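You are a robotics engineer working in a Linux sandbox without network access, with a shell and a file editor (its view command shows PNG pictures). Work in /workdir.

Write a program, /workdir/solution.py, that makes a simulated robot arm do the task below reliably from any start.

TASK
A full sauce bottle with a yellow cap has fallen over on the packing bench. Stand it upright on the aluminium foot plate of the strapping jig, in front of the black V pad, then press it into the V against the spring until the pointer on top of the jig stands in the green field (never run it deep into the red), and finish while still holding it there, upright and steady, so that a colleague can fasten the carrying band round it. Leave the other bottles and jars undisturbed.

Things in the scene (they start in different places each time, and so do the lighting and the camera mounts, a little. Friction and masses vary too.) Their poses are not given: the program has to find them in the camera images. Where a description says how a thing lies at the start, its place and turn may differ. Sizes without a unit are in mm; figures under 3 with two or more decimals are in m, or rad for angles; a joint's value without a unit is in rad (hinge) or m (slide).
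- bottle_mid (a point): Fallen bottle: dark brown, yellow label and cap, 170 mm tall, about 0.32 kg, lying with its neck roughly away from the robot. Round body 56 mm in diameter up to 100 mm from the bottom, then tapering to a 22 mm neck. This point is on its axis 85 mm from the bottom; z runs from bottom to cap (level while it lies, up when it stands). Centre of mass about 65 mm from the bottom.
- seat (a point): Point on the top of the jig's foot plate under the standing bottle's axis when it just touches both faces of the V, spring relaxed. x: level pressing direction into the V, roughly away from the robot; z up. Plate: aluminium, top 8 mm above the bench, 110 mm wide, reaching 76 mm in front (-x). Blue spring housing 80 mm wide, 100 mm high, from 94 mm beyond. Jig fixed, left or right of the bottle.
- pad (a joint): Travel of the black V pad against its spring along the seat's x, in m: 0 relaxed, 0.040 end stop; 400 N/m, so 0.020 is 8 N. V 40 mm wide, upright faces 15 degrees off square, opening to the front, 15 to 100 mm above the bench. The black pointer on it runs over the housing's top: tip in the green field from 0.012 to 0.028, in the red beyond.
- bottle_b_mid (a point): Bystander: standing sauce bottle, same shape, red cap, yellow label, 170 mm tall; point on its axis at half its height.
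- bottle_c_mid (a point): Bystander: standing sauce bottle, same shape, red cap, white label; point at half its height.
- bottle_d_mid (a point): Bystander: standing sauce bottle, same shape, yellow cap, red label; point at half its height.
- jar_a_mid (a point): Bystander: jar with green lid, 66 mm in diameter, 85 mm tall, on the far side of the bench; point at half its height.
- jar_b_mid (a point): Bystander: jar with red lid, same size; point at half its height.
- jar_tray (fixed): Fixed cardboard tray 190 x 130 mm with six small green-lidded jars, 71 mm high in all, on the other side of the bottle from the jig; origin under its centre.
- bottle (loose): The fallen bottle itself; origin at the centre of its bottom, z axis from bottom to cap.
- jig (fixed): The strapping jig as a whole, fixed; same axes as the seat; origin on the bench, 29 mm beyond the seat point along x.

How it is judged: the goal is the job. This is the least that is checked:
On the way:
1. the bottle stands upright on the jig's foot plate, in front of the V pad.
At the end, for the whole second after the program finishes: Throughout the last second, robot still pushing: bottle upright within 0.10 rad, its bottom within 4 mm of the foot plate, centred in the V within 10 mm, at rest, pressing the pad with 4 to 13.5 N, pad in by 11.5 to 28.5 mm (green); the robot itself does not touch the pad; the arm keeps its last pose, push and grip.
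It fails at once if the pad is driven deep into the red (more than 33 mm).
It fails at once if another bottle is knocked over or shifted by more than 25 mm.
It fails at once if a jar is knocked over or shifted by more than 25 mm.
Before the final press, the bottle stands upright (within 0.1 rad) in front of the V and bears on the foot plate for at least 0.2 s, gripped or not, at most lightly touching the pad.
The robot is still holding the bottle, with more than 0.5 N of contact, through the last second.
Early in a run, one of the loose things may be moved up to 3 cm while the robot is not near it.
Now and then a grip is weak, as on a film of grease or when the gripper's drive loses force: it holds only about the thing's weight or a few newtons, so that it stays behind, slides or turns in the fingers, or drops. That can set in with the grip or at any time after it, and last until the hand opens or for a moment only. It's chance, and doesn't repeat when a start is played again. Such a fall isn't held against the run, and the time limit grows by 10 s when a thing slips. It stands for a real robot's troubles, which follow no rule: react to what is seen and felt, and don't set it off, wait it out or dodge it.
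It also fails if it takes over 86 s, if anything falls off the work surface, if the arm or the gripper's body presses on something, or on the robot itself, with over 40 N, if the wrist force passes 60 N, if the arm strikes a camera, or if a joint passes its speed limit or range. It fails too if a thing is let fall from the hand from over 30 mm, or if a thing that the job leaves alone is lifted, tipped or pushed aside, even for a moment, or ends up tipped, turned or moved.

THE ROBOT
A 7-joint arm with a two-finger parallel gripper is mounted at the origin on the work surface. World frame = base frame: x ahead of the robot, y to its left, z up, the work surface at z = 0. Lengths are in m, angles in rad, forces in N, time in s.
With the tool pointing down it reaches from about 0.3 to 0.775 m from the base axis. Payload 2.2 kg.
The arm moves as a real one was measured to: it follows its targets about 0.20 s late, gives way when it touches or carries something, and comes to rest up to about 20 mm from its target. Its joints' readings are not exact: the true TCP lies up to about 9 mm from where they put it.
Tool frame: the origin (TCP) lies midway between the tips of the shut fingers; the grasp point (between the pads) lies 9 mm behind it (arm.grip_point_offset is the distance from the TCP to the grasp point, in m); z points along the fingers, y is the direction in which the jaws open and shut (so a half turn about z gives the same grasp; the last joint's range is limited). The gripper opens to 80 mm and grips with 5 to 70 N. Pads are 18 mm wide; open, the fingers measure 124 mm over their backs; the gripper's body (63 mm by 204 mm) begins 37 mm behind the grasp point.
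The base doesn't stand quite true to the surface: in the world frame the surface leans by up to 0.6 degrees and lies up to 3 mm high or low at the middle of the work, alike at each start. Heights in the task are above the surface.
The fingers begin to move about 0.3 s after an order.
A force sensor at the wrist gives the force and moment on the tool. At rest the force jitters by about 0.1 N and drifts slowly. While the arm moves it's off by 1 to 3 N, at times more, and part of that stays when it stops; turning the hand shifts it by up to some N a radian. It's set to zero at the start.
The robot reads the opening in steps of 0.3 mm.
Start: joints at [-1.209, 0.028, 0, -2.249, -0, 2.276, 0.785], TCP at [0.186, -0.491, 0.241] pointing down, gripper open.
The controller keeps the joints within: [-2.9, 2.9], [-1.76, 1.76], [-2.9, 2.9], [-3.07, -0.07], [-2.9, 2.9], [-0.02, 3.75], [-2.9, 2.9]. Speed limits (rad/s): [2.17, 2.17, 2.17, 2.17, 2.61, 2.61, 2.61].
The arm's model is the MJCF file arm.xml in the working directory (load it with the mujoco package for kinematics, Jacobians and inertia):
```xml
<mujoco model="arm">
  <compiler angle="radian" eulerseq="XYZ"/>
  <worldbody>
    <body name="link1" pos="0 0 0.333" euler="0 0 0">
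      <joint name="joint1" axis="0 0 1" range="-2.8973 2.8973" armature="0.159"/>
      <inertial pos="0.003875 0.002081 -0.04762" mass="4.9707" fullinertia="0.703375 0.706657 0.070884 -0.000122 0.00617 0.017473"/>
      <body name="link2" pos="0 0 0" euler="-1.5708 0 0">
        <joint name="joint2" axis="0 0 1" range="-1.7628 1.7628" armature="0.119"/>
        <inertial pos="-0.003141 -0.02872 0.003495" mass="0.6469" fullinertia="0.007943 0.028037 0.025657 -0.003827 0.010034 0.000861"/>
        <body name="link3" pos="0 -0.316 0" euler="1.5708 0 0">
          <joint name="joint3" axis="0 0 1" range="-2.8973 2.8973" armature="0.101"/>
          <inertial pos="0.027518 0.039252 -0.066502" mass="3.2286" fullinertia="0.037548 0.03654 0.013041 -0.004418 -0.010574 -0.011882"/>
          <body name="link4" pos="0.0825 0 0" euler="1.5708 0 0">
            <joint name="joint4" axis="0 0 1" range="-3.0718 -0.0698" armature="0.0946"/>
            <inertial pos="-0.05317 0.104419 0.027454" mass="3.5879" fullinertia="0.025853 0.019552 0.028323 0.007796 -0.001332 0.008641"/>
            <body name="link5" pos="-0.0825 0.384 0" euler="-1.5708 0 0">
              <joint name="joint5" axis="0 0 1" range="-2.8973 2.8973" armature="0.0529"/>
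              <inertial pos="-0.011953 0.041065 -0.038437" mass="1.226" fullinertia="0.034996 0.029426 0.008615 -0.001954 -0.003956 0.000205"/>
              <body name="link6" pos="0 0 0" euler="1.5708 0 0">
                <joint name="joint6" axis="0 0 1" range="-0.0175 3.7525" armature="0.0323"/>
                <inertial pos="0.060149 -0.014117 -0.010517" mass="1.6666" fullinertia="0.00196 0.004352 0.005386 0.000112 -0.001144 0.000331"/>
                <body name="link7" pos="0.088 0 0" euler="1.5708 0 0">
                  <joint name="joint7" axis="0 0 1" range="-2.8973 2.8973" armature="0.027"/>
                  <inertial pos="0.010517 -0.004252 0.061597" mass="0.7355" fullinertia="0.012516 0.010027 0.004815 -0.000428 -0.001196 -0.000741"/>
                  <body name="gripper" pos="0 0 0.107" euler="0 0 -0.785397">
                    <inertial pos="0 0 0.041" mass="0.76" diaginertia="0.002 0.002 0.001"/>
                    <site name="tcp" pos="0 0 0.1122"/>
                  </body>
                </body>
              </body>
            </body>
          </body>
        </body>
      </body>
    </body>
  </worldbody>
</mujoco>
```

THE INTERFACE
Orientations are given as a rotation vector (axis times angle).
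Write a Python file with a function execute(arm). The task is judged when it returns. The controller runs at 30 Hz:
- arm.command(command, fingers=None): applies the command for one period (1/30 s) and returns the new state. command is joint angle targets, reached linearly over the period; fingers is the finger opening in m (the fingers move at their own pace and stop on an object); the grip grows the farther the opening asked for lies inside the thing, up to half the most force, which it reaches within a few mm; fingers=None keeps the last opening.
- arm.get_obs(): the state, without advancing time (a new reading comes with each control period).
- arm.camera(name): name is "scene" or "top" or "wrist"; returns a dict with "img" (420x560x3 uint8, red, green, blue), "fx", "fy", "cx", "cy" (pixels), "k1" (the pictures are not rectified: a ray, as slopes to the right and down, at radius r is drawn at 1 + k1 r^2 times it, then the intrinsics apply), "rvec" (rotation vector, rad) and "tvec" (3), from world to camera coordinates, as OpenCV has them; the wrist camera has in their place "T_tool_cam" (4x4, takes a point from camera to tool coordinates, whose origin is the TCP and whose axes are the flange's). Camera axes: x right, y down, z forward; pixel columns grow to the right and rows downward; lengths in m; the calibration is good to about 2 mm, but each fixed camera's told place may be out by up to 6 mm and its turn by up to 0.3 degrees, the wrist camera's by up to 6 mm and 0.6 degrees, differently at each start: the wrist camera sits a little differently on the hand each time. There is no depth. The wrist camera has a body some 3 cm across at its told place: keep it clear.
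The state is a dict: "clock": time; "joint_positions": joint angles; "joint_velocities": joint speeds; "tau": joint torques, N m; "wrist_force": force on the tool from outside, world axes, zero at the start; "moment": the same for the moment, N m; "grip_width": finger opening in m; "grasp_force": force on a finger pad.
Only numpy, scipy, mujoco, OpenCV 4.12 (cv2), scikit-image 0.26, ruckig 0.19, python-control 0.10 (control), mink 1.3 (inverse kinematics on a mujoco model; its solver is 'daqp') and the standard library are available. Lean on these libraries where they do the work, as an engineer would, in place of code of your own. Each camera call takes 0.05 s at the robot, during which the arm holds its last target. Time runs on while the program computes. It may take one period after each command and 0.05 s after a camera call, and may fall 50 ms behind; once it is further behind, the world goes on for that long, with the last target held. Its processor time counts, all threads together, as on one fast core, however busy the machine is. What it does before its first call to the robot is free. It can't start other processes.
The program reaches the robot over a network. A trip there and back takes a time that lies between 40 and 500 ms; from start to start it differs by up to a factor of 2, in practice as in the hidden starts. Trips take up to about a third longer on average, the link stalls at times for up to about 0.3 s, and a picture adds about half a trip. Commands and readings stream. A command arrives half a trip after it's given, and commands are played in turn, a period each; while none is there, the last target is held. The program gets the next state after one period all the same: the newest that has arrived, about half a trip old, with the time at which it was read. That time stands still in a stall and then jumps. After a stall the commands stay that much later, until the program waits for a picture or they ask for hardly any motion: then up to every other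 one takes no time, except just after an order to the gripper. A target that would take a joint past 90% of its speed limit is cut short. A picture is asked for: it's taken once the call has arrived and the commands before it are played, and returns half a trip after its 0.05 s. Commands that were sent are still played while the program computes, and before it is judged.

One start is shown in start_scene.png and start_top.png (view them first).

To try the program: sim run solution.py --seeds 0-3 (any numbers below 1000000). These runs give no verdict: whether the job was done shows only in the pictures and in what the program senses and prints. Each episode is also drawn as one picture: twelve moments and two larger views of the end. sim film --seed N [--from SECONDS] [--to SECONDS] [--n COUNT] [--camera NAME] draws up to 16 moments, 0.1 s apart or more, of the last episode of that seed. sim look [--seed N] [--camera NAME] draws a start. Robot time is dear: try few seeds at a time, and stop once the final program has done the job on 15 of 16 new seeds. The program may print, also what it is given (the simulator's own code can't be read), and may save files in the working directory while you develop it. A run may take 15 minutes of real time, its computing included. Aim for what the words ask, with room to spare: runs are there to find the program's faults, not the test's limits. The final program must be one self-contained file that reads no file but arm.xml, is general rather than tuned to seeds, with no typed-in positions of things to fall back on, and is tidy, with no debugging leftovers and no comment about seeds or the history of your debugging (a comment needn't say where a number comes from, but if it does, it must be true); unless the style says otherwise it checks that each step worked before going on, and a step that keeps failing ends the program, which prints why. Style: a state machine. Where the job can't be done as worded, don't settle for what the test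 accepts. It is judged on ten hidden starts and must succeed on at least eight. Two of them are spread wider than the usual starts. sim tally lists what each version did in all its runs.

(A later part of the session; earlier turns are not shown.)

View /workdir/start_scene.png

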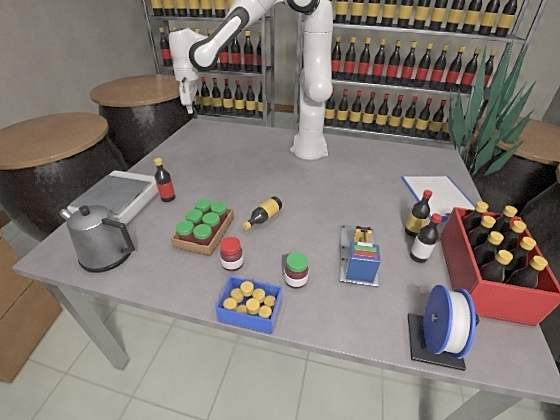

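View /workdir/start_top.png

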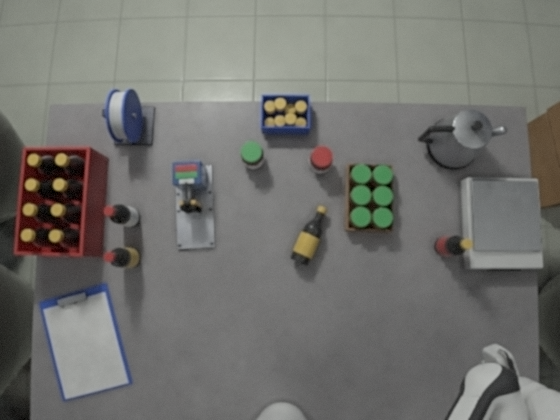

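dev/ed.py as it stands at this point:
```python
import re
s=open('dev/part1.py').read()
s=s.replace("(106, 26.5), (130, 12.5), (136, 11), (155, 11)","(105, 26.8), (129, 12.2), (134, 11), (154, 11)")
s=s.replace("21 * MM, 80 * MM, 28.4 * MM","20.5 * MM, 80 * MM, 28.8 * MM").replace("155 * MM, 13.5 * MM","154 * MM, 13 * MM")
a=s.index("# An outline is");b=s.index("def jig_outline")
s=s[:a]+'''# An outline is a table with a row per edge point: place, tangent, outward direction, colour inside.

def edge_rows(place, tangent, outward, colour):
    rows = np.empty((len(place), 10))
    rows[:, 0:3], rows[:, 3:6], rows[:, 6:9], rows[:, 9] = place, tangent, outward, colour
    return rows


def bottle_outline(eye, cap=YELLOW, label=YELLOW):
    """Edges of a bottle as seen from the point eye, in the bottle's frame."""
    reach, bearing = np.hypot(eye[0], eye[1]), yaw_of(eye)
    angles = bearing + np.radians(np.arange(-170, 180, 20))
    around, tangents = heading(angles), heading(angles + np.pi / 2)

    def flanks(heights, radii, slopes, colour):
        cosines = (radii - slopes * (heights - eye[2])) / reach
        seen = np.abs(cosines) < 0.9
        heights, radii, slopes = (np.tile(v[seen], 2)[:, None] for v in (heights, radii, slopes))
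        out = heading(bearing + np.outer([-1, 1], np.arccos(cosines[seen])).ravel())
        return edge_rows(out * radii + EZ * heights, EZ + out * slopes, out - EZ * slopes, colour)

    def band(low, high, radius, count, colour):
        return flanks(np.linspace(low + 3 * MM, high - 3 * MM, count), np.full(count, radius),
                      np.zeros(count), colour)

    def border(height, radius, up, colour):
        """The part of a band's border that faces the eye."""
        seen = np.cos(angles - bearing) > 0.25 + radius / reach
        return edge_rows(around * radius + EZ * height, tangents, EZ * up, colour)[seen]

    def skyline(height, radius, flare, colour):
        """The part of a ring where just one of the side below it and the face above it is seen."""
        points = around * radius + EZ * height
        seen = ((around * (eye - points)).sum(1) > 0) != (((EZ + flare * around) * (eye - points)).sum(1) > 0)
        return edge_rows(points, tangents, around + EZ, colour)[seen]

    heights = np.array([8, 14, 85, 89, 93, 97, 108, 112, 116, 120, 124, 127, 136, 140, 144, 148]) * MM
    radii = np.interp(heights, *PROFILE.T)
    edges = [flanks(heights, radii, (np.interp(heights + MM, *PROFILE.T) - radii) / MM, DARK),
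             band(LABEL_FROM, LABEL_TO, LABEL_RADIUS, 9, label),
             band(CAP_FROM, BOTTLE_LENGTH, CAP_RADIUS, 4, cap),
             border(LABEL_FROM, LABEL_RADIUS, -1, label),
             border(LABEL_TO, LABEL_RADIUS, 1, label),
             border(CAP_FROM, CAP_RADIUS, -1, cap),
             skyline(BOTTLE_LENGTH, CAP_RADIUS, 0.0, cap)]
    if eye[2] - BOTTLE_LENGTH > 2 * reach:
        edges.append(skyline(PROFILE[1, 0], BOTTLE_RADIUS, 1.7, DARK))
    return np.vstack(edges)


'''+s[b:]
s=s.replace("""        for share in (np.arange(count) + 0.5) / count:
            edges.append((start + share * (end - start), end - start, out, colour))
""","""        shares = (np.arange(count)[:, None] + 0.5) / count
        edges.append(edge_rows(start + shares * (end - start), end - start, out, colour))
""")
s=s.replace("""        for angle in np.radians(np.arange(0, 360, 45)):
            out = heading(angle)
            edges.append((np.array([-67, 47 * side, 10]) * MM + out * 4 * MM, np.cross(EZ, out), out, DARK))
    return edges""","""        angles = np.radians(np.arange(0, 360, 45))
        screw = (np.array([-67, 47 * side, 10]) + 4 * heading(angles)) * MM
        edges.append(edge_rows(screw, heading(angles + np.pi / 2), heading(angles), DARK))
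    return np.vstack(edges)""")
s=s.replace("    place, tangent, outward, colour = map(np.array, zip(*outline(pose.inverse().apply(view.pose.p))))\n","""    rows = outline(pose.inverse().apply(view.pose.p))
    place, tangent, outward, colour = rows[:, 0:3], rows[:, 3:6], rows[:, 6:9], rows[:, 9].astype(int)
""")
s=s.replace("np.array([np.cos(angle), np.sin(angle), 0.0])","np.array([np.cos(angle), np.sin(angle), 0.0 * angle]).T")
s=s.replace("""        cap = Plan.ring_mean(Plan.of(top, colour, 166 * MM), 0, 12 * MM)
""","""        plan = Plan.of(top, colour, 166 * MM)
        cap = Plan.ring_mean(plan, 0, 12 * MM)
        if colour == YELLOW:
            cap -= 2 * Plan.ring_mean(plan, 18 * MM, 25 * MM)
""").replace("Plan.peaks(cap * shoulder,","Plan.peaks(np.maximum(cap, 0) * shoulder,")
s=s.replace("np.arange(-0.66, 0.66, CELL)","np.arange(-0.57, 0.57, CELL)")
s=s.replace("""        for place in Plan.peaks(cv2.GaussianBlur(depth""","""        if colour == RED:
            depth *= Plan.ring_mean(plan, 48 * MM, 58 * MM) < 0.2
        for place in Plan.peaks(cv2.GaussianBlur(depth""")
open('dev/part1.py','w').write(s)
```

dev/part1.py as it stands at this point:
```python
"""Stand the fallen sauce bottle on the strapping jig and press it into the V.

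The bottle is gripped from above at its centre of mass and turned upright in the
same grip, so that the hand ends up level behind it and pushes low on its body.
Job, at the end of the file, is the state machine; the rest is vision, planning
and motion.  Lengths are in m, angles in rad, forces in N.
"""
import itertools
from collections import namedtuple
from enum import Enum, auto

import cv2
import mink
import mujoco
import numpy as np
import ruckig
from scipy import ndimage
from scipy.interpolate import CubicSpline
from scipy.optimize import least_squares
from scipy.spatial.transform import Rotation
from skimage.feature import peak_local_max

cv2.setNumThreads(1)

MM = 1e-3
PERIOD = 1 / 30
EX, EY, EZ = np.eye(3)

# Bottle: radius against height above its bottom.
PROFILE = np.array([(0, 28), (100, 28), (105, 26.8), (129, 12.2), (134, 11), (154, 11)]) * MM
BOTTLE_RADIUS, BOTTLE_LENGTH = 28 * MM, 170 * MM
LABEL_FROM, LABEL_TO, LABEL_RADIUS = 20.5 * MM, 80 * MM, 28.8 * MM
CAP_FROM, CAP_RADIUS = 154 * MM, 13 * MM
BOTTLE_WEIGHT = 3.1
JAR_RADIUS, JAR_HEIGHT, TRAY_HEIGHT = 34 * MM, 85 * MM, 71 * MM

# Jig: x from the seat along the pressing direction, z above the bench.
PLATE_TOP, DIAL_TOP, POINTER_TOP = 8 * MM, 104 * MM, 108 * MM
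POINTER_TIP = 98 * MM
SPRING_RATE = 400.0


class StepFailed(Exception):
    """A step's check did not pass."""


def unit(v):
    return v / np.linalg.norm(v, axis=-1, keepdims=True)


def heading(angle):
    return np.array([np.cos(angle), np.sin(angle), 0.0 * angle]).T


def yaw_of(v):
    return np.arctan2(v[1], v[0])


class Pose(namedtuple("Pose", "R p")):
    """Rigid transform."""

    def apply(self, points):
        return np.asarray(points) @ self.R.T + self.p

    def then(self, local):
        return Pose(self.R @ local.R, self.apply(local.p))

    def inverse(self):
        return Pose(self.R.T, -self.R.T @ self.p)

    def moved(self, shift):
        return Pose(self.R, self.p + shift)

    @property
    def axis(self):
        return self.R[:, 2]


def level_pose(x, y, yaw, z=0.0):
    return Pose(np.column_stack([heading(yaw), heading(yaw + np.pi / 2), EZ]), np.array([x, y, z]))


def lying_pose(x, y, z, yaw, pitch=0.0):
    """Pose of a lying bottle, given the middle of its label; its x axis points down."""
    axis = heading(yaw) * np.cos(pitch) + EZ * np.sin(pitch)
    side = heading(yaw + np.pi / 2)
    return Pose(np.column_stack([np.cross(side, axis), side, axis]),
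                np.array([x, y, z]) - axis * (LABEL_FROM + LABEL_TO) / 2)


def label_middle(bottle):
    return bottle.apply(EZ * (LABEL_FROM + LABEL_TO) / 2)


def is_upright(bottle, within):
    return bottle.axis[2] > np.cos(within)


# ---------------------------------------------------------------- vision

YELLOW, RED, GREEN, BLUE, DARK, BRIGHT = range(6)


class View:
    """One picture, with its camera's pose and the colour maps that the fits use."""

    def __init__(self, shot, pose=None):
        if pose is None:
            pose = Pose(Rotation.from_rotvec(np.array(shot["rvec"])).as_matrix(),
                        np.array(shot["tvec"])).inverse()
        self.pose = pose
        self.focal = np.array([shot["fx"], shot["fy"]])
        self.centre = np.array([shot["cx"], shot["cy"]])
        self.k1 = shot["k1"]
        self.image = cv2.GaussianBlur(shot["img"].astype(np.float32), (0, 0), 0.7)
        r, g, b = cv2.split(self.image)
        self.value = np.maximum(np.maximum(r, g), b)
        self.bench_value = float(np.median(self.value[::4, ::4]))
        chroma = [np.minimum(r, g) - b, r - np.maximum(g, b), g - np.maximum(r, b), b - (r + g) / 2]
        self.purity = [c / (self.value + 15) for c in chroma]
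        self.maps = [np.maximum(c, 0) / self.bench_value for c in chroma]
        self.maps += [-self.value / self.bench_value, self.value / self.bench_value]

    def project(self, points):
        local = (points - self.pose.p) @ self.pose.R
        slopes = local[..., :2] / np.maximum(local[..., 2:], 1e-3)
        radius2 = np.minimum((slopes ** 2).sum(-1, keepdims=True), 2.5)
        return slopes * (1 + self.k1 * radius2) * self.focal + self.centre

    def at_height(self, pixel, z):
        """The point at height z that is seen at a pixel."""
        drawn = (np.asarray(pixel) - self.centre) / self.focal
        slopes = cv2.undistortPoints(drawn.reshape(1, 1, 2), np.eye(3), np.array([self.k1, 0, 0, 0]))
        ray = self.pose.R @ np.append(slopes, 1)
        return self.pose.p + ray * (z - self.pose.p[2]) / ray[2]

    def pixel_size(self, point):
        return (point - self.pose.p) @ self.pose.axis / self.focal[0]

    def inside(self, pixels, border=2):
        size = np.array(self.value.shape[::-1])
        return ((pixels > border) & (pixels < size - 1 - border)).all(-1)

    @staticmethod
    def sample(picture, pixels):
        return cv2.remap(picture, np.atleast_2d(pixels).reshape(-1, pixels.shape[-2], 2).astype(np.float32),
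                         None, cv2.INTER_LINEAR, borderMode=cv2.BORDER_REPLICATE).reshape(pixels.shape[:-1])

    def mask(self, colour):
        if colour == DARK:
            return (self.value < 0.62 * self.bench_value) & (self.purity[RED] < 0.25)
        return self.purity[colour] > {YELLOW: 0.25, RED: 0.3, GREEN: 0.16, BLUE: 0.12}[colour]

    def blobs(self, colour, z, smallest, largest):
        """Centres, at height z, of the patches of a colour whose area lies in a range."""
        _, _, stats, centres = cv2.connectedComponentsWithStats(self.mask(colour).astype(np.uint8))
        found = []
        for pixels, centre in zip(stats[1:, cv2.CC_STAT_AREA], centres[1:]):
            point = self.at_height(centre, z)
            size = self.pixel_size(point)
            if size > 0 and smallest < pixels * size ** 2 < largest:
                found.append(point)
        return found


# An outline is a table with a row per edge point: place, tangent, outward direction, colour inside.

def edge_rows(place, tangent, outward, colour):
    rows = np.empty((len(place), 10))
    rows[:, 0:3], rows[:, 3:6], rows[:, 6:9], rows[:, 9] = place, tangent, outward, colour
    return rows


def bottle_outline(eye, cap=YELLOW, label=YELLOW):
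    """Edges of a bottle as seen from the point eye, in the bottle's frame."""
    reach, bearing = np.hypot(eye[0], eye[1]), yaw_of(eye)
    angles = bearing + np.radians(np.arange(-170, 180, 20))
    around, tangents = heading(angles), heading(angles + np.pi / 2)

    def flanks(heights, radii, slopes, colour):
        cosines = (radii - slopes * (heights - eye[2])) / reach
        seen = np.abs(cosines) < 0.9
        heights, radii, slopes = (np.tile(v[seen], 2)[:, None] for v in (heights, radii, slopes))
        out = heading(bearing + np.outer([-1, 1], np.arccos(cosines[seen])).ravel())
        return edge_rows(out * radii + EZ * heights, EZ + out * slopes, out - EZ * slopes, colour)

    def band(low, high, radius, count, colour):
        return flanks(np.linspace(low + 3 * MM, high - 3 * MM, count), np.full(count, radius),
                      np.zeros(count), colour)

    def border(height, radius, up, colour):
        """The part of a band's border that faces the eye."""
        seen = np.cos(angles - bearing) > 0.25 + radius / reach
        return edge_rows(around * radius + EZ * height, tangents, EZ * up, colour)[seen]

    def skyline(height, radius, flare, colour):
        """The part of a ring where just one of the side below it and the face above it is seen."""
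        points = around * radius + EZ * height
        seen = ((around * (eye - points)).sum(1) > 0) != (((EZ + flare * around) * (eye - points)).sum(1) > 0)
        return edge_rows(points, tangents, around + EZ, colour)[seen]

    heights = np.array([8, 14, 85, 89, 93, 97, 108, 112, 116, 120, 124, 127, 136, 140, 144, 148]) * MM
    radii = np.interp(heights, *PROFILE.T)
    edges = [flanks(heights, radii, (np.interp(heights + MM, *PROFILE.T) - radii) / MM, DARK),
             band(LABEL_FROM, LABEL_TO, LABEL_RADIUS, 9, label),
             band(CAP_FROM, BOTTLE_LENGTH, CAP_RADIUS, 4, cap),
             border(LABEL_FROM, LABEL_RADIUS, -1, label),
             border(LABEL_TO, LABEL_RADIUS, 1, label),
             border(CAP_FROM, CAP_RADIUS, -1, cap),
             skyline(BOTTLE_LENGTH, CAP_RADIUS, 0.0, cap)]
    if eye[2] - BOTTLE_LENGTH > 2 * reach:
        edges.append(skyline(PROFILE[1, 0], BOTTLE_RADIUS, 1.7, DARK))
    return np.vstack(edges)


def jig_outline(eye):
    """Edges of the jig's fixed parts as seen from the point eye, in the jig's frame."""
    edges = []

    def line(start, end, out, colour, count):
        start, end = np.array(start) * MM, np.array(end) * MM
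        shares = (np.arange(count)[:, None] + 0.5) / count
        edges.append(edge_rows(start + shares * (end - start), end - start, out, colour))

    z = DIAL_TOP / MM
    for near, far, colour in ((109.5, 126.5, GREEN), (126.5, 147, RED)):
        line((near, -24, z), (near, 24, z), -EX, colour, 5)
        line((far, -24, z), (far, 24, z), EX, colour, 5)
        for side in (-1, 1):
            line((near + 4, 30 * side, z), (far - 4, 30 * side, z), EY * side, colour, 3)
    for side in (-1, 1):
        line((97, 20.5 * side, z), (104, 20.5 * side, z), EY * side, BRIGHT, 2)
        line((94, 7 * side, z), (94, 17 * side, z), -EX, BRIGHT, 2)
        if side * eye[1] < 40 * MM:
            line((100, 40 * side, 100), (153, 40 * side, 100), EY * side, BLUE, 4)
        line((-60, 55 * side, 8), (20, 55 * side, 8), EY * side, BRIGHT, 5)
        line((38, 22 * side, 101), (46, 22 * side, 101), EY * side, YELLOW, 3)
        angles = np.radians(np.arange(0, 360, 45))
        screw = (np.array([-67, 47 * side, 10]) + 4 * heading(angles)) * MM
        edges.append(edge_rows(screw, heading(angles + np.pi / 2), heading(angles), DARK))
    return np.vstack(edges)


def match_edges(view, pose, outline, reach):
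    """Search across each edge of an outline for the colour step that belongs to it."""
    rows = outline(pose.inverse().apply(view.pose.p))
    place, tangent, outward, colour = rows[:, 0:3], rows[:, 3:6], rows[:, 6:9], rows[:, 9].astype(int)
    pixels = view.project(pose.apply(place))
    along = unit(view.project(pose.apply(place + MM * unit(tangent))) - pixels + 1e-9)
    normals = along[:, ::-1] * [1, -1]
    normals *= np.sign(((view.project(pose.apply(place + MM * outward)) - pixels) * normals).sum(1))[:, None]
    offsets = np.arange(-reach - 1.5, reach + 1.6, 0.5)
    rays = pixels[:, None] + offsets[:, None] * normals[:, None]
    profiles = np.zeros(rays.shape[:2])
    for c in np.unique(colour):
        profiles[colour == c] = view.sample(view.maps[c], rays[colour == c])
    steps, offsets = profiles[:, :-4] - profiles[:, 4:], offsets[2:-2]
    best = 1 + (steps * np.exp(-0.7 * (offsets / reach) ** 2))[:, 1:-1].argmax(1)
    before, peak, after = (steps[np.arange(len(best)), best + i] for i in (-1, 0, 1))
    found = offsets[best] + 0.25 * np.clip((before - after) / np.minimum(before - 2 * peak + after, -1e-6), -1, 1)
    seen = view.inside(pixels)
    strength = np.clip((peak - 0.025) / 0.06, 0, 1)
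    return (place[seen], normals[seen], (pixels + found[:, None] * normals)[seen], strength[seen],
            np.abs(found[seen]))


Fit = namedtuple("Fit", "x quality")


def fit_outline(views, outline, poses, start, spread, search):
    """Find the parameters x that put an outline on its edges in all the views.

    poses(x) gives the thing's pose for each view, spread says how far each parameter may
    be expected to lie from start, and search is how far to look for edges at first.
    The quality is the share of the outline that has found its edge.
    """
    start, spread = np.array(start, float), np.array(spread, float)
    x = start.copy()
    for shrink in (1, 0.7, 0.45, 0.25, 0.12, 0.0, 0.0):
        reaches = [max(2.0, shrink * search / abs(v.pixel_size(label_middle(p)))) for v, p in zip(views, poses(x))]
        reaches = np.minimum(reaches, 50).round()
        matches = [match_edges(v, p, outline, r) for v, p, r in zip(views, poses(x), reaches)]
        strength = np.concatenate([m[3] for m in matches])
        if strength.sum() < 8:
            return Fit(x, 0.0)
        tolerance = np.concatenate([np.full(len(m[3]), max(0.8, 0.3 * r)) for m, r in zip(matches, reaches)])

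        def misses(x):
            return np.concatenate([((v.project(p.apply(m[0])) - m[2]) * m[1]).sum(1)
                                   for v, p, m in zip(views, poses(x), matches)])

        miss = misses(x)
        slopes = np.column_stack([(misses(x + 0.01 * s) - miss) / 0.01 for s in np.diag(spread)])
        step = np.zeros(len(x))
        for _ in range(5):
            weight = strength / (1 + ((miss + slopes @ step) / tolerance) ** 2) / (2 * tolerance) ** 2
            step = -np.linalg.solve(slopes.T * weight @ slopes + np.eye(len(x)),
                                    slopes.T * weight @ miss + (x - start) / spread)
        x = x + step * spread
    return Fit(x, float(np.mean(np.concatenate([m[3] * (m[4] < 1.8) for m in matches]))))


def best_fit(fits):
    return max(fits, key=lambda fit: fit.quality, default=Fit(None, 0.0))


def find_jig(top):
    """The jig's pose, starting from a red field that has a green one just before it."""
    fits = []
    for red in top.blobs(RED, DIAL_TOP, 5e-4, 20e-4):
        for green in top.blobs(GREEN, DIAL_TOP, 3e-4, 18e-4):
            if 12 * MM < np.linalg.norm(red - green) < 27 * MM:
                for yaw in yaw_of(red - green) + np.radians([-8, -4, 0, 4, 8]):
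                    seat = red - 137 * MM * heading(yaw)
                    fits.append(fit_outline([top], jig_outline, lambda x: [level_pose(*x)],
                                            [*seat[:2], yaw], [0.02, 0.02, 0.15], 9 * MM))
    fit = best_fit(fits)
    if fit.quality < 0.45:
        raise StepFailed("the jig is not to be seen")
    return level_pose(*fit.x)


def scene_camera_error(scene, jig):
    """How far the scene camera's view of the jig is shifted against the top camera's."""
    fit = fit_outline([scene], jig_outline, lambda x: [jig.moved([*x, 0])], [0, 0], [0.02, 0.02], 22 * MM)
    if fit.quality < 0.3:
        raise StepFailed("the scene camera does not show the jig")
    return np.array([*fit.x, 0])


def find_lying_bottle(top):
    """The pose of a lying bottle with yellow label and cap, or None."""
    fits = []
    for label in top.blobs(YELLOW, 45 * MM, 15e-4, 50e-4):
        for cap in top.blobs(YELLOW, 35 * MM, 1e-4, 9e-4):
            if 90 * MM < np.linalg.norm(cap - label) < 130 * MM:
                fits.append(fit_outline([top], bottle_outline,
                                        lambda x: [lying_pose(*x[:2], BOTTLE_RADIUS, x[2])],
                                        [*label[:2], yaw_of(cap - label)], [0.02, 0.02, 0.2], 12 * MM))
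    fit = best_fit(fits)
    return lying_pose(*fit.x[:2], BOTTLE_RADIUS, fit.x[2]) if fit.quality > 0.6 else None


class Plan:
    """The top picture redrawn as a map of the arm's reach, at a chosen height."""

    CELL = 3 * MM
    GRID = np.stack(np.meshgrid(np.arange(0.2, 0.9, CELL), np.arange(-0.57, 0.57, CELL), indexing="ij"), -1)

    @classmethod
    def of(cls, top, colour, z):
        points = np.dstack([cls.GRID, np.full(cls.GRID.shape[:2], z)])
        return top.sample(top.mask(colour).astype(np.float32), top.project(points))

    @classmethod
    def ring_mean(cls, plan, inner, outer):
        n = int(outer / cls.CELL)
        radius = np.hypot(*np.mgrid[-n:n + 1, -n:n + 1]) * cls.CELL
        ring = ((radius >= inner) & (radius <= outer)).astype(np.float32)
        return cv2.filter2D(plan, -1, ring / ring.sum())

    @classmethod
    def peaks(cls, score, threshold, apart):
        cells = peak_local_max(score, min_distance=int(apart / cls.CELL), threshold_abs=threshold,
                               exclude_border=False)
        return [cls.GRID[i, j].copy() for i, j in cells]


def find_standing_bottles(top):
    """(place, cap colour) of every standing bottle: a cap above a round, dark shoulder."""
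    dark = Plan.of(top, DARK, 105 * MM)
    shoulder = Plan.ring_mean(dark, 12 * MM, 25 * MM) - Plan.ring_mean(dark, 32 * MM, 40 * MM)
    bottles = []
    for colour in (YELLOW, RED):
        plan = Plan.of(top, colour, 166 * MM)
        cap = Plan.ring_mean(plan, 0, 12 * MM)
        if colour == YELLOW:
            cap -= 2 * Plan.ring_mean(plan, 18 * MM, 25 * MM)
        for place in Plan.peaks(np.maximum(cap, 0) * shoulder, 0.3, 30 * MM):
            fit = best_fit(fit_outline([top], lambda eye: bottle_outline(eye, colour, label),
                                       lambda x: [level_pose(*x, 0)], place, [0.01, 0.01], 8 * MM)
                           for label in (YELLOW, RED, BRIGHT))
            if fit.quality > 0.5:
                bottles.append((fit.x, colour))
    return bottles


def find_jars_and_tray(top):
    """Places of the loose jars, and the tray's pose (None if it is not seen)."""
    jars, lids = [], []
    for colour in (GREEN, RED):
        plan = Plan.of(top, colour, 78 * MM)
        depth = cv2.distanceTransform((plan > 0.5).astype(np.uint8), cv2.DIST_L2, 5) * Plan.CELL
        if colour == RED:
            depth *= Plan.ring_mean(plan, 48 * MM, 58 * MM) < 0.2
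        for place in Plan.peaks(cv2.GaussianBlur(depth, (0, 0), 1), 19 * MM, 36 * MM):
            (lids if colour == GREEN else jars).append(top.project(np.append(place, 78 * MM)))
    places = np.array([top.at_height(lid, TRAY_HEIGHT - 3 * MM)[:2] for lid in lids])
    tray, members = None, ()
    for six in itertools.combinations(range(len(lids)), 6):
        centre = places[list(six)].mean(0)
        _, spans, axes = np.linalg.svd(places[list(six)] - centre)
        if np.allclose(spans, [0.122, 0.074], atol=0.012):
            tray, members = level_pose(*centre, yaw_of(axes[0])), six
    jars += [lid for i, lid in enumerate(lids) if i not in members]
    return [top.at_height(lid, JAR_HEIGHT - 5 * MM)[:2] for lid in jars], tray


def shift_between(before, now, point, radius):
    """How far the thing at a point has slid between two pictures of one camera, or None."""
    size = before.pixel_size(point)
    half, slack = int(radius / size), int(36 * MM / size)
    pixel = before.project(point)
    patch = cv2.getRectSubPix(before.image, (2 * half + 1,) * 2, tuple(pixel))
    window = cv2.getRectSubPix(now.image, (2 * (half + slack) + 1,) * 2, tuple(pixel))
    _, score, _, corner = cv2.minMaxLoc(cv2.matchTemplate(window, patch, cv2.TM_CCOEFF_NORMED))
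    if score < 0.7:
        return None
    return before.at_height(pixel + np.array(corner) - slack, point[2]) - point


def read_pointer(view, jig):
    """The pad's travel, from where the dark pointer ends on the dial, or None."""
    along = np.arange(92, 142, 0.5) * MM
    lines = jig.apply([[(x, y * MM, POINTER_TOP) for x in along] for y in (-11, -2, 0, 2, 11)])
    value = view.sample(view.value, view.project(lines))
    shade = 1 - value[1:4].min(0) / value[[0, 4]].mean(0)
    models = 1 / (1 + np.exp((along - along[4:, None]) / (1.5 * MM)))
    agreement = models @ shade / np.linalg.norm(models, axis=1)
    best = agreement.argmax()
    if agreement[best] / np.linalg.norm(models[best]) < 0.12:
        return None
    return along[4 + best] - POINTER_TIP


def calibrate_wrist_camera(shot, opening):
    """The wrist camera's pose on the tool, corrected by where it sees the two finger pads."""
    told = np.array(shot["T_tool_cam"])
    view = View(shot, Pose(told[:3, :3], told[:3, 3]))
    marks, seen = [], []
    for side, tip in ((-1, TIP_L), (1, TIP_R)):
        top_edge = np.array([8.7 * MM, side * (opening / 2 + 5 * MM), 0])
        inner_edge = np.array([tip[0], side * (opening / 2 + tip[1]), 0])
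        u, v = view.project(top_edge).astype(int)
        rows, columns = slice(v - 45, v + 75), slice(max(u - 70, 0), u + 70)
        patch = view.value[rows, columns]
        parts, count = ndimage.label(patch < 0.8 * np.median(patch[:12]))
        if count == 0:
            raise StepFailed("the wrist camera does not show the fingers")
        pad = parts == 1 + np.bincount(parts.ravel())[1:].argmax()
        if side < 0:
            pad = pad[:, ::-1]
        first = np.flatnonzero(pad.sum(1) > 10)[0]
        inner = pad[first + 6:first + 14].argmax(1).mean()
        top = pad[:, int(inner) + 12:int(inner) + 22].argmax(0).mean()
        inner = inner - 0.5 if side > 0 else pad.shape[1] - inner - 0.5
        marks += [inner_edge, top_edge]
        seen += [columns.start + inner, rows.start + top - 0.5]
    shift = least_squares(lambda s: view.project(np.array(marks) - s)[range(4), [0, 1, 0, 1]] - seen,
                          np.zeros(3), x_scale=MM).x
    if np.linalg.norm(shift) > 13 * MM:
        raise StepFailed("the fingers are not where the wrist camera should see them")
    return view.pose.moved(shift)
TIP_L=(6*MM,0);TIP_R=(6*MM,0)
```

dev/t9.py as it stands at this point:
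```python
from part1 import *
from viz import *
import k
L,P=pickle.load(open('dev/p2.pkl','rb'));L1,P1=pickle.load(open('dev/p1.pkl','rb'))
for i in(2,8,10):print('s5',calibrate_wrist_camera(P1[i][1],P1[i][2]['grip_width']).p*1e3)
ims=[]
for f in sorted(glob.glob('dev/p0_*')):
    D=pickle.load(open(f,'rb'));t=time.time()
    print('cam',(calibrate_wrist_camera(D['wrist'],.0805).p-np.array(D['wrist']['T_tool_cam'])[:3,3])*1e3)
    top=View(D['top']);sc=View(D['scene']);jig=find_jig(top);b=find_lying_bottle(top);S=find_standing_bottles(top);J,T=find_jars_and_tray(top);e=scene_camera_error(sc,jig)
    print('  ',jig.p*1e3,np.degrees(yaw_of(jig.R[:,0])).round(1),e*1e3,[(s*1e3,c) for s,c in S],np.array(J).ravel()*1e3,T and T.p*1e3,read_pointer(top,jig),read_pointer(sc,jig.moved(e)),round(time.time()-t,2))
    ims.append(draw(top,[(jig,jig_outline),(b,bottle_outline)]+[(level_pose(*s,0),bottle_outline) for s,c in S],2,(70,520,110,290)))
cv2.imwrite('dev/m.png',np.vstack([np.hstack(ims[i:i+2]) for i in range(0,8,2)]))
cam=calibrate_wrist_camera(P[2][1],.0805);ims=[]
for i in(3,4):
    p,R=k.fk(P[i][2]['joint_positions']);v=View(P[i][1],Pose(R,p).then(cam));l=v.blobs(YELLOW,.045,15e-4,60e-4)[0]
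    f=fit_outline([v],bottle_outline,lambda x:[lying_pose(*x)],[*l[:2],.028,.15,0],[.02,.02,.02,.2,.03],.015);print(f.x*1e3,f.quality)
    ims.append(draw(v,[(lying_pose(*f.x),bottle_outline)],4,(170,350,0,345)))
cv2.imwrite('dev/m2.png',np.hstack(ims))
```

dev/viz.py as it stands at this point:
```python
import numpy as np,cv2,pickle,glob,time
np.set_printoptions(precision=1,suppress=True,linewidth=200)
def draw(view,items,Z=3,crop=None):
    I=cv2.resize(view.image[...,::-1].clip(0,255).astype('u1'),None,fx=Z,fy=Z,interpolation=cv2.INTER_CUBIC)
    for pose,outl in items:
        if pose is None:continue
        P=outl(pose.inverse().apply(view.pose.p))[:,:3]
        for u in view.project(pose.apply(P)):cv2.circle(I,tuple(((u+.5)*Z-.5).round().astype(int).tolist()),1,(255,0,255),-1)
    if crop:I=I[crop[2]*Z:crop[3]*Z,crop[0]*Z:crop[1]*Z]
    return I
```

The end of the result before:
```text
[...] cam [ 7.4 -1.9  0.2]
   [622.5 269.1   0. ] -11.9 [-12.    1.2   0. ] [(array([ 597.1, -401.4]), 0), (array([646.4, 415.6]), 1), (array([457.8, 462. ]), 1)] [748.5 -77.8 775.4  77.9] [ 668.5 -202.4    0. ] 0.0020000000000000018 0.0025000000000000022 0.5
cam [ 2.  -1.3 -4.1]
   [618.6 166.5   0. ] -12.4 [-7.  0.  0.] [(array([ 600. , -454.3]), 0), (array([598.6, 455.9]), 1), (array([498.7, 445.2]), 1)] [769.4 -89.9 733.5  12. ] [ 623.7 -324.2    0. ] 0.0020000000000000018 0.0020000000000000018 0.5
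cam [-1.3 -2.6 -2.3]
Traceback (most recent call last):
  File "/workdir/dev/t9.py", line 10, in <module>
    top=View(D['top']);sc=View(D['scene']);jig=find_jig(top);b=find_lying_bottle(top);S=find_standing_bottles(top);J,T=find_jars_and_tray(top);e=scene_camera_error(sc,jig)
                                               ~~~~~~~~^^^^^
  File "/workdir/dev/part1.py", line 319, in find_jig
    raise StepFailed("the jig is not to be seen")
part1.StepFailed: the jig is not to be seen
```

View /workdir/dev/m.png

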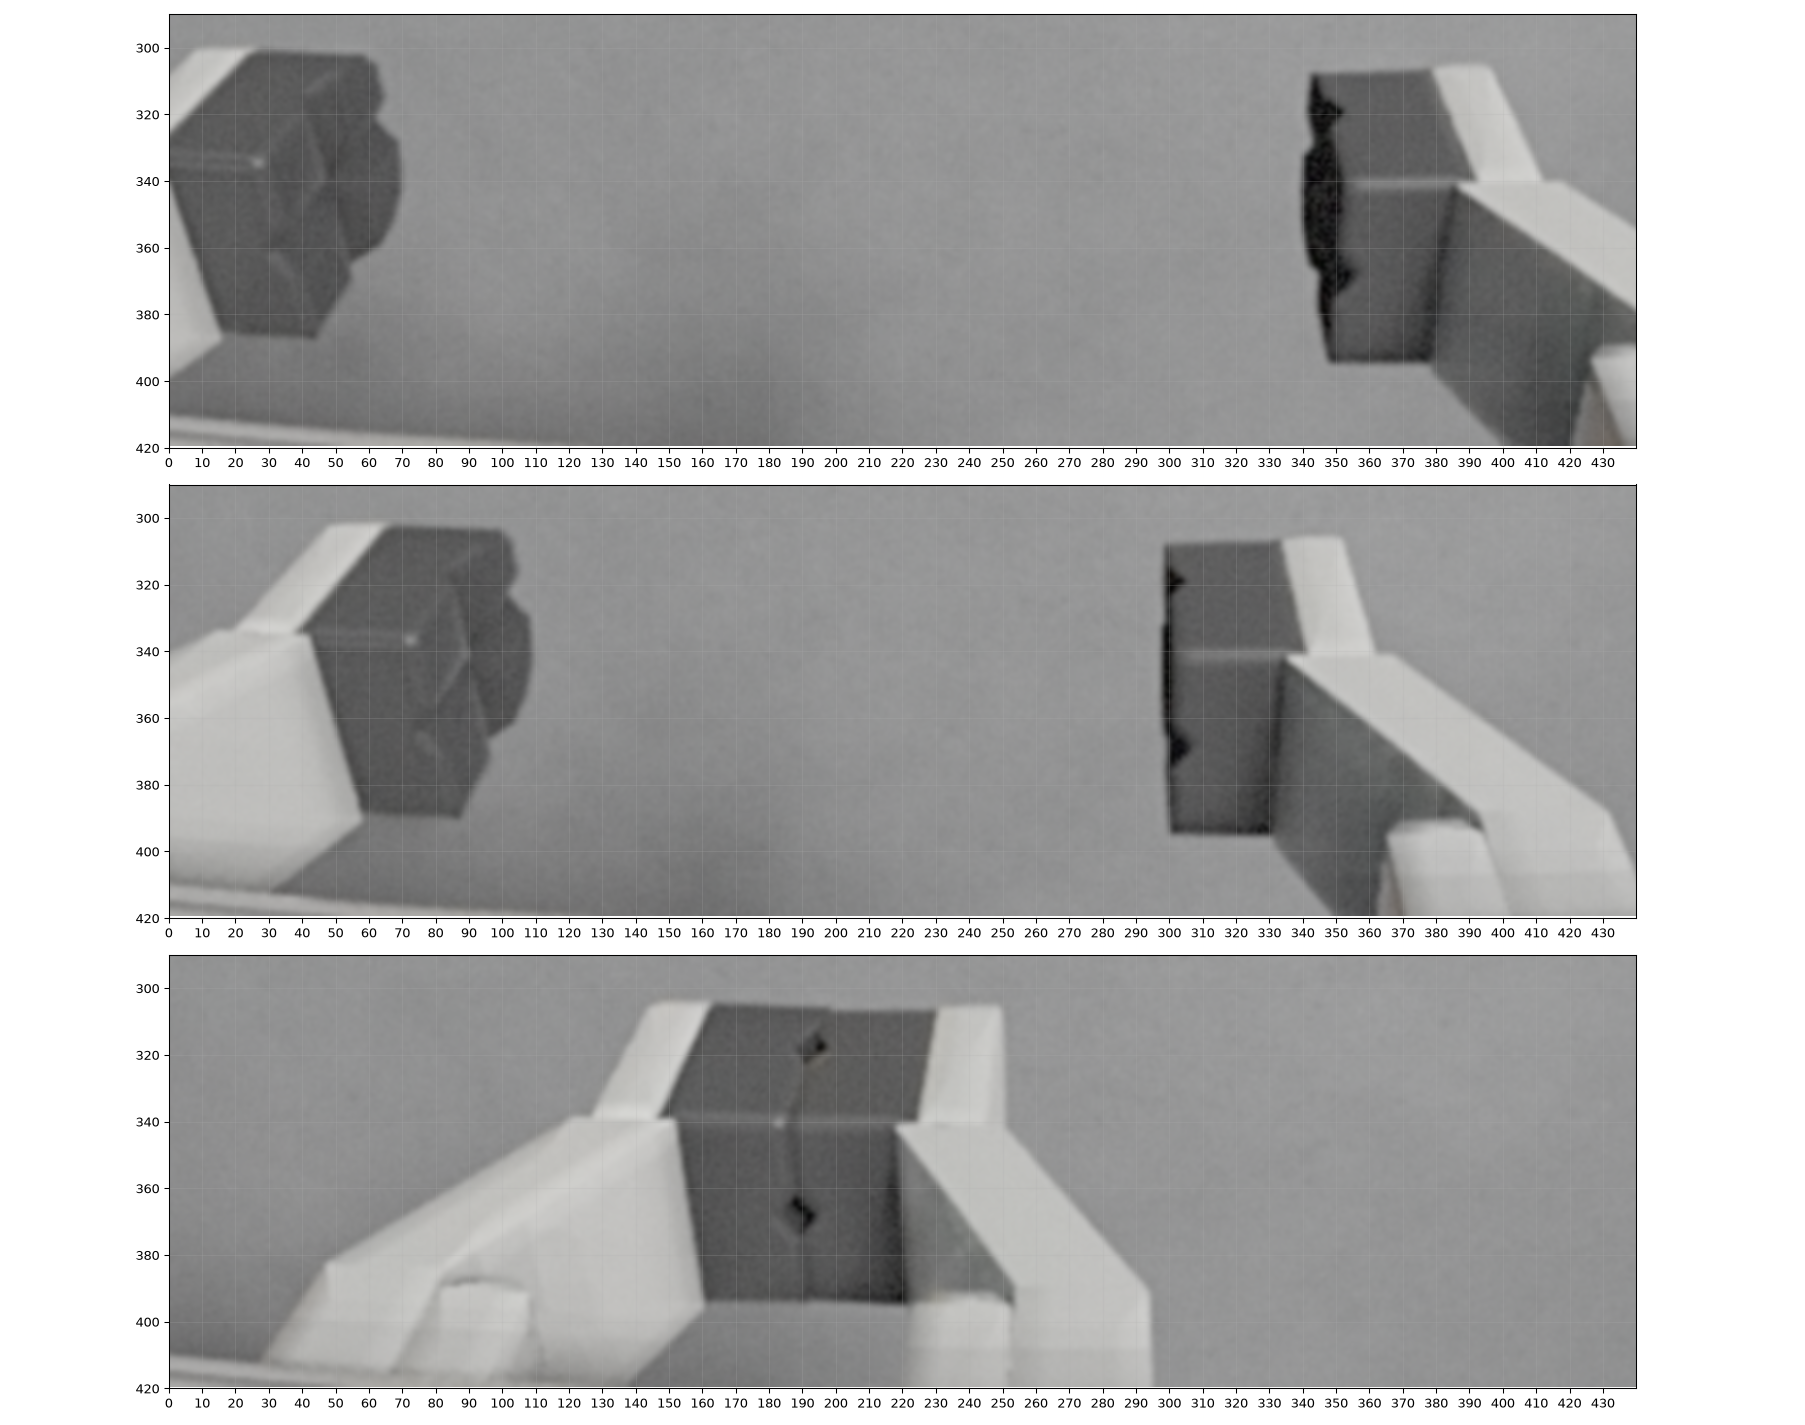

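```bash
cd /workdir; cat > dev/ed.py <<'E'
s=open('dev/part1.py').read()
a=s.index("        self.image = cv2.Gauss");b=s.index("    def project")
s=s[:a]+'''        image = cv2.GaussianBlur(shot["img"].astype(np.float32), (0, 0), 0.7)
        grey = np.median(image[::4, ::4], axis=(0, 1))
        self.image = image / (grey if neutral is None else neutral * grey.mean())
        self.neutral = grey / grey.mean()
        r, g, b = cv2.split(self.image)
        self.value = np.maximum(np.maximum(r, g), b)
        chroma = [np.minimum(r, g) - b - 0.5 * np.abs(r - g), r - np.maximum(g, b) - np.maximum(g - b, 0),
                  g - np.maximum(r, b), b - (r + g) / 2]
        self.maps = [np.maximum(c, 0) for c in chroma] + [-self.value, self.value]

'''+s[b:]
s=s.replace("def __init__(self, shot, pose=None):","def __init__(self, shot, pose=None, neutral=None):")
a=s.index("    def mask(");b=s.index("    def blobs")
s=s[:a]+'''    def mask(self, colour):
        if colour == DARK:
            return (self.value < 0.62) & (self.maps[RED] < 0.14)
        return self.maps[colour] > {YELLOW: 0.14, RED: 0.18, GREEN: 0.09}[colour] * (self.value + 0.15)

'''+s[b:]
a=s.index("def find_lying_bottle");b=s.index("class Plan")
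s=s[:a]+'''def lying_guesses(view):
    """(x, y, yaw) of a lying bottle for each patch that may be its label: the neck is where the dark is."""
    yaws = np.radians(np.arange(0, 360, 5))
    yellow, dark = view.mask(YELLOW).astype(np.float32), view.mask(DARK).astype(np.float32)
    for label in view.blobs(YELLOW, 48 * MM, 15e-4, 55e-4):
        def share(mask, distances, z):
            points = np.append(label[:2], z) + np.multiply.outer(np.array(distances) * MM, heading(yaws))
            return view.sample(mask, view.project(points)).mean(0)

        score = share(dark, [40, 50, 60, 70, 80, 90], 42 * MM) + share(yellow, [108, 112, 116], 36 * MM)
        yield (*label[:2], yaws[ndimage.gaussian_filter1d(score, 1.5, mode="wrap").argmax()])


def find_lying_bottle(top):
    """The pose of a lying bottle with yellow label and cap, or None."""
    fit = best_fit(fit_outline([top], bottle_outline, lambda x: [lying_pose(*x[:2], BOTTLE_RADIUS, x[2])],
                               guess, [0.02, 0.02, 0.2], 14 * MM) for guess in lying_guesses(top))
    return lying_pose(*fit.x[:2], BOTTLE_RADIUS, fit.x[2]) if fit.quality > 0.75 else None


'''+s[b:]
s=s.replace("5e-4, 20e-4","4e-4, 22e-4")
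open('dev/part1.py','w').write(s)
E
python dev/ed.py; sed -i 's/view.image\[...,::-1\].clip/(view.image[...,::-1]*125).clip/' dev/viz.py
cat > dev/t12.py <<'E'
from part1 import *
import part1
from viz import *
import sys
bf=part1.best_fit
def bf2(f):
    r=bf(f);Q.append(round(r.quality,2));return r
part1.best_fit=bf2
D=pickle.load(open(sorted(glob.glob('dev/p0_*'))[1],'rb'));ims=[]
for i in range(9,33):
    Q=[];top=View(dict(D['top'],img=cv2.imread(f'pics/look_{i}.png')[...,::-1]))
    try:jig=find_jig(top)
    except StepFailed:jig=None
    b=find_lying_bottle(top);S=find_standing_bottles(top);J,T=find_jars_and_tray(top)
    print(i+1,Q,jig and (jig.p*1e3).round(),b is not None,len(S),len(J),T is not None,jig and read_pointer(top,jig))
    ims.append(draw(top,[(jig,jig_outline),(b,bottle_outline)]+[(level_pose(*s,0),bottle_outline) for s,c in S],2,(70,520,120,280)))
cv2.imwrite('dev/m2.png',np.vstack([np.hstack(ims[i:i+2]) for i in range(12,22,2)]))
E
rm dev/m.png dev/m2.png; python dev/t9.py;cp dev/m.png dev/m1.png; python dev/t12.py
```

View /workdir/dev/m1.png

```text
s5 [ 74.  22. -95.]
s5 [ 74.4  22.4 -95.5]
s5 [ 74.4  22.5 -95.6]
cam [5.7 3.1 1.5]
   [ 608.2 -293.9    0. ] 11.9 [11.3 -4.6  0. ] [(array([610.5, 430.5]), 1), (array([546.8, 361.9]), 1)] [787.4 -92.8 757.4  53.9] [647.9 213.3   0. ] 0.0015000000000000013 0.0030000000000000027 0.7
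cam [ 2.4 -1.2  3. ]
   [ 603.3 -334.6    0. ] 2.2 [2.4 6.  0. ] [(array([ 617.1, -473.7]), 0), (array([648.8, 456. ]), 1), (array([544.4, 434. ]), 1)] [784.4 -38.9 826.3 173.7] [633.1 140.7   0. ] 0.0020000000000000018 0.0005000000000000004 0.83
cam [ 6.3 -3.   2.4]
   [544.5 278.2   0. ] -14.1 [-20.9  -2.    0. ] [(array([ 442.6, -449.1]), 0), (array([489.8, 435.1]), 1), (array([397.7, 425.2]), 1)] [769.4 -50.9 781.4  53.9] [ 578.7 -186.     0. ] 0.0 0.0005000000000000004 0.96
cam [ 7.4 -1.9  0.2]
   [622.3 268.9   0. ] -11.7 [-11.6   1.1   0. ] [(array([ 597.3, -401.6]), 0), (array([646.3, 415.5]), 1), (array([457.8, 461.8]), 1)] [751.5 -77.8 775.4  77.9] [ 668.  -202.4    0. ] 0.0025000000000000022 0.0020000000000000018 0.92
cam [ 2.  -1.3 -4. ]
   [618.5 166.5   0. ] -12.4 [-7.  -0.6  0. ] [(array([ 599.9, -454.2]), 0), (array([598.5, 455.8]), 1), (array([498.8, 445.2]), 1)] [772.4 -89.9 733.5  12. ] [ 623.7 -324.2    0. ] 0.0025000000000000022 0.0030000000000000027 0.75
cam [-1.3 -2.6 -2.3]
   [ 615.7 -303.7    0. ] -6.9 [ 4.7 -3.   0. ] [(array([ 532.2, -421.7]), 0), (array([463.1, 454.9]), 1), (array([623.9, 477.2]), 1), (array([ 764.3, -176.1]), 1)] [ 802.4 -200.6  748.5   27. ] [688.7 190.6   0. ] 0.0005000000000000004 0.0 1.31
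cam [ 2.3 -3.2  5.6]
   [626.4 224.5   0. ] -3.3 [-0.4  1.8  0. ] [(array([ 527.6, -467. ]), 0), (array([472.8, 460. ]), 1), (array([569. , 451.1]), 1)] [742.5 -65.9 739.5  35.9] [ 680.4 -248.     0. ] 0.0025000000000000022 0.0005000000000000004 0.54
cam [3.2 0.8 1.6]
   [ 534.4 -237.6    0. ] -8.1 [-2.5  6.5  0. ] [(array([ 481.4, -439.1]), 0), (array([622.9, 447.5]), 1), (array([422.3, 445.2]), 1)] [757.4 -74.9 775.4  32.9] [579.4 240.2   0. ] 0.0010000000000000009 0.0015000000000000013 0.76
[480.4  -6.8  27.1 191.    5.4] 0.9359229457990605
[477.1 -11.2  25.8 189.7  -8.5] 0.9189752389987309
10 [0.95, 0.97, 0.68, 0.74, 0.75] [647. 282.   0.] True 3 3 True 0.0015000000000000013
11 [0.9, 0.97, 0.65, 0.75, 0.78, 0.33] [603. 204.   0.] True 3 2 True 0.0025000000000000022
12 [0.9, 0.97, 0.65, 0.76, 0.63, 0.23, 0.34] [ 616. -206.    0.] True 3 2 True 0.0025000000000000022
13 [0.92, 0.96, 0.7, 0.71, 0.71, 0.4] [ 584. -228.    0.] True 3 2 True 0.0015000000000000013
14 [0.94, 0.94, 0.68, 0.67, 0.75, 0.34, 0.26, 0.38] [ 597. -226.    0.] True 3 2 True 0.0030000000000000027
15 [0.89, 0.95, 0.65, 0.75, 0.64] [562. 204.   0.] True 3 2 True 0.004500000000000004
16 [0.92, 0.98, 0.64, 0.7, 0.69, 0.41, 0.44, 0.27] [ 591. -216.    0.] True 3 2 True 0.003500000000000003
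17 [0.9, 0.97, 0.67, 0.67, 0.74] [588. 264.   0.] True 3 2 True 0.0025000000000000022
18 [0.96, 0.96, 0.7, 0.67, 0.75, 0.36] [ 656. -215.    0.] True 3 2 True 0.0010000000000000009
19 [0.95, 0.95, 0.69, 0.79, 0.77, 0.2, 0.45] [ 570. -244.    0.] True 3 2 True 0.0020000000000000018
20 [0.9, 0.98, 0.63, 0.78, 0.78, 0.2, 0.45] [ 555. -151.    0.] True 3 3 True 0.0015000000000000013
21 [0.86, 0.97, 0.66, 0.75, 0.78] [555. 258.   0.] True 3 2 True 0.003500000000000003
22 [0.9, 0.92, 0.73, 0.69, 0.75, 0.32] [ 652. -224.    0.] True 3 2 True 0.0025000000000000022
23 [0.94, 0.93, 0.63, 0.75, 0.68] [547. 258.   0.] True 3 2 True 0.0010000000000000009
24 [0.95, 0.98, 0.67, 0.78, 0.75, 0.44] [ 605. -185.    0.] True 3 2 True 0.0025000000000000022
25 [0.87, 0.93, 0.63, 0.78, 0.75, 0.35] [570. 327.   0.] True 3 2 True 0.0025000000000000022
26 [0.93, 0.99, 0.68, 0.71, 0.76, 0.3] [573. 184.   0.] True 3 2 True 0.0010000000000000009
27 [0.97, 0.96, 0.71, 0.77, 0.74] [ 611. -152.    0.] True 3 2 True 0.0010000000000000009
28 [0.92, 0.97, 0.72, 0.78, 0.78] [596. 219.   0.] True 3 2 True 0.0025000000000000022
29 [0.9, 0.99, 0.7, 0.76, 0.74] [553. 212.   0.] True 3 2 True 0.0020000000000000018
30 [0.88, 0.95, 0.68, 0.76, 0.75] [529. 225.   0.] True 3 2 True 0.0040000000000000036
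31 [0.97, 0.99, 0.69, 0.74, 0.78, 0.45, 0.2] [ 543. -256.    0.] True 3 4 True 0.0025000000000000022
32 [0.94, 0.99, 0.68, 0.67, 0.73] [ 594. -195.    0.] True 3 3 True 0.0025000000000000022
33 [0.96, 0.97, 0.66, 0.78, 0.73] [ 649. -210.    0.] True 3 2 True 0.0030000000000000027
```

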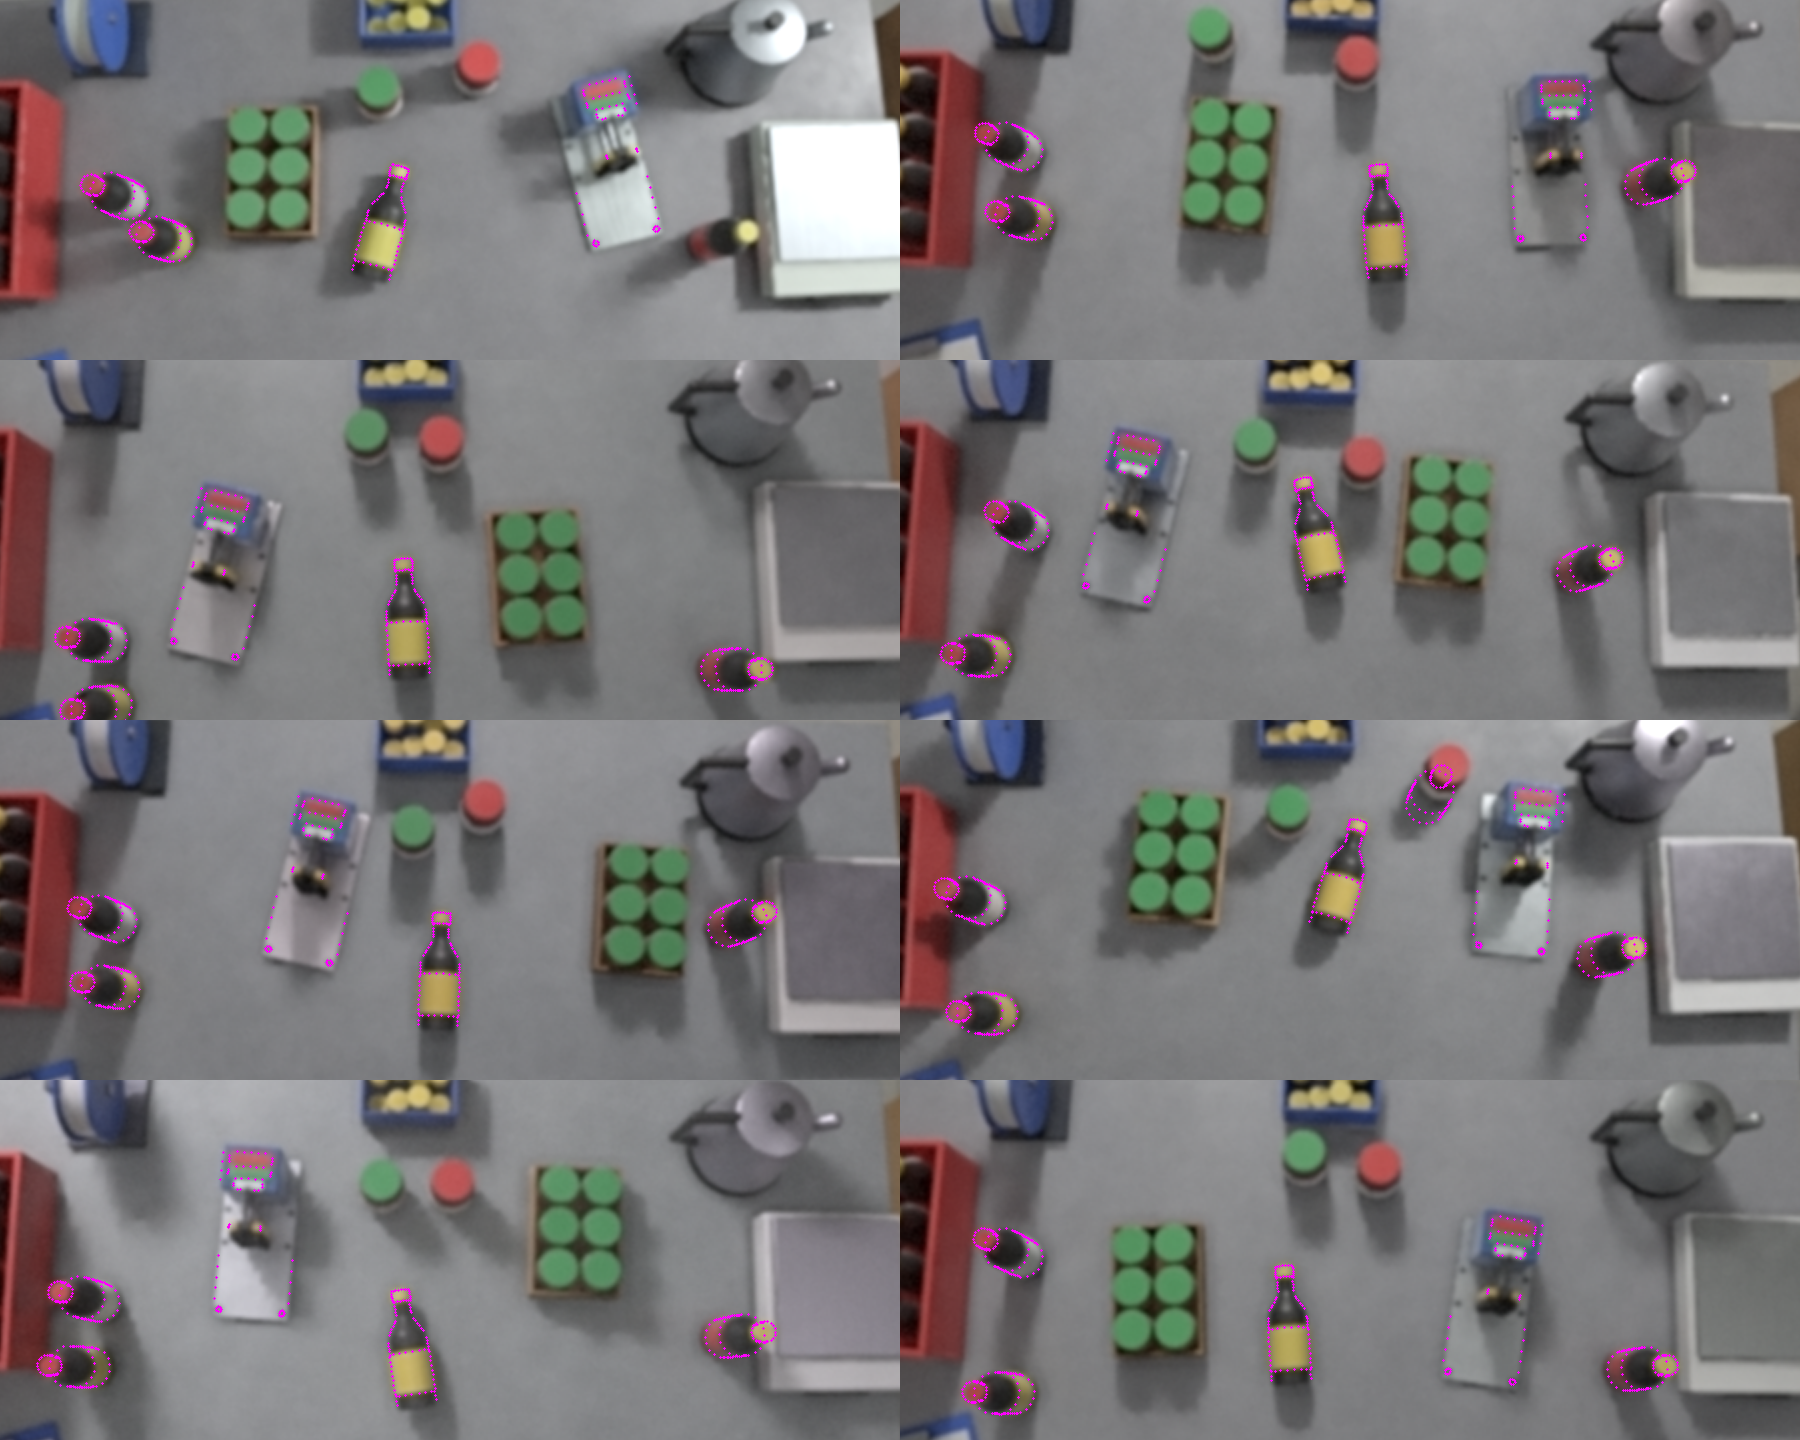

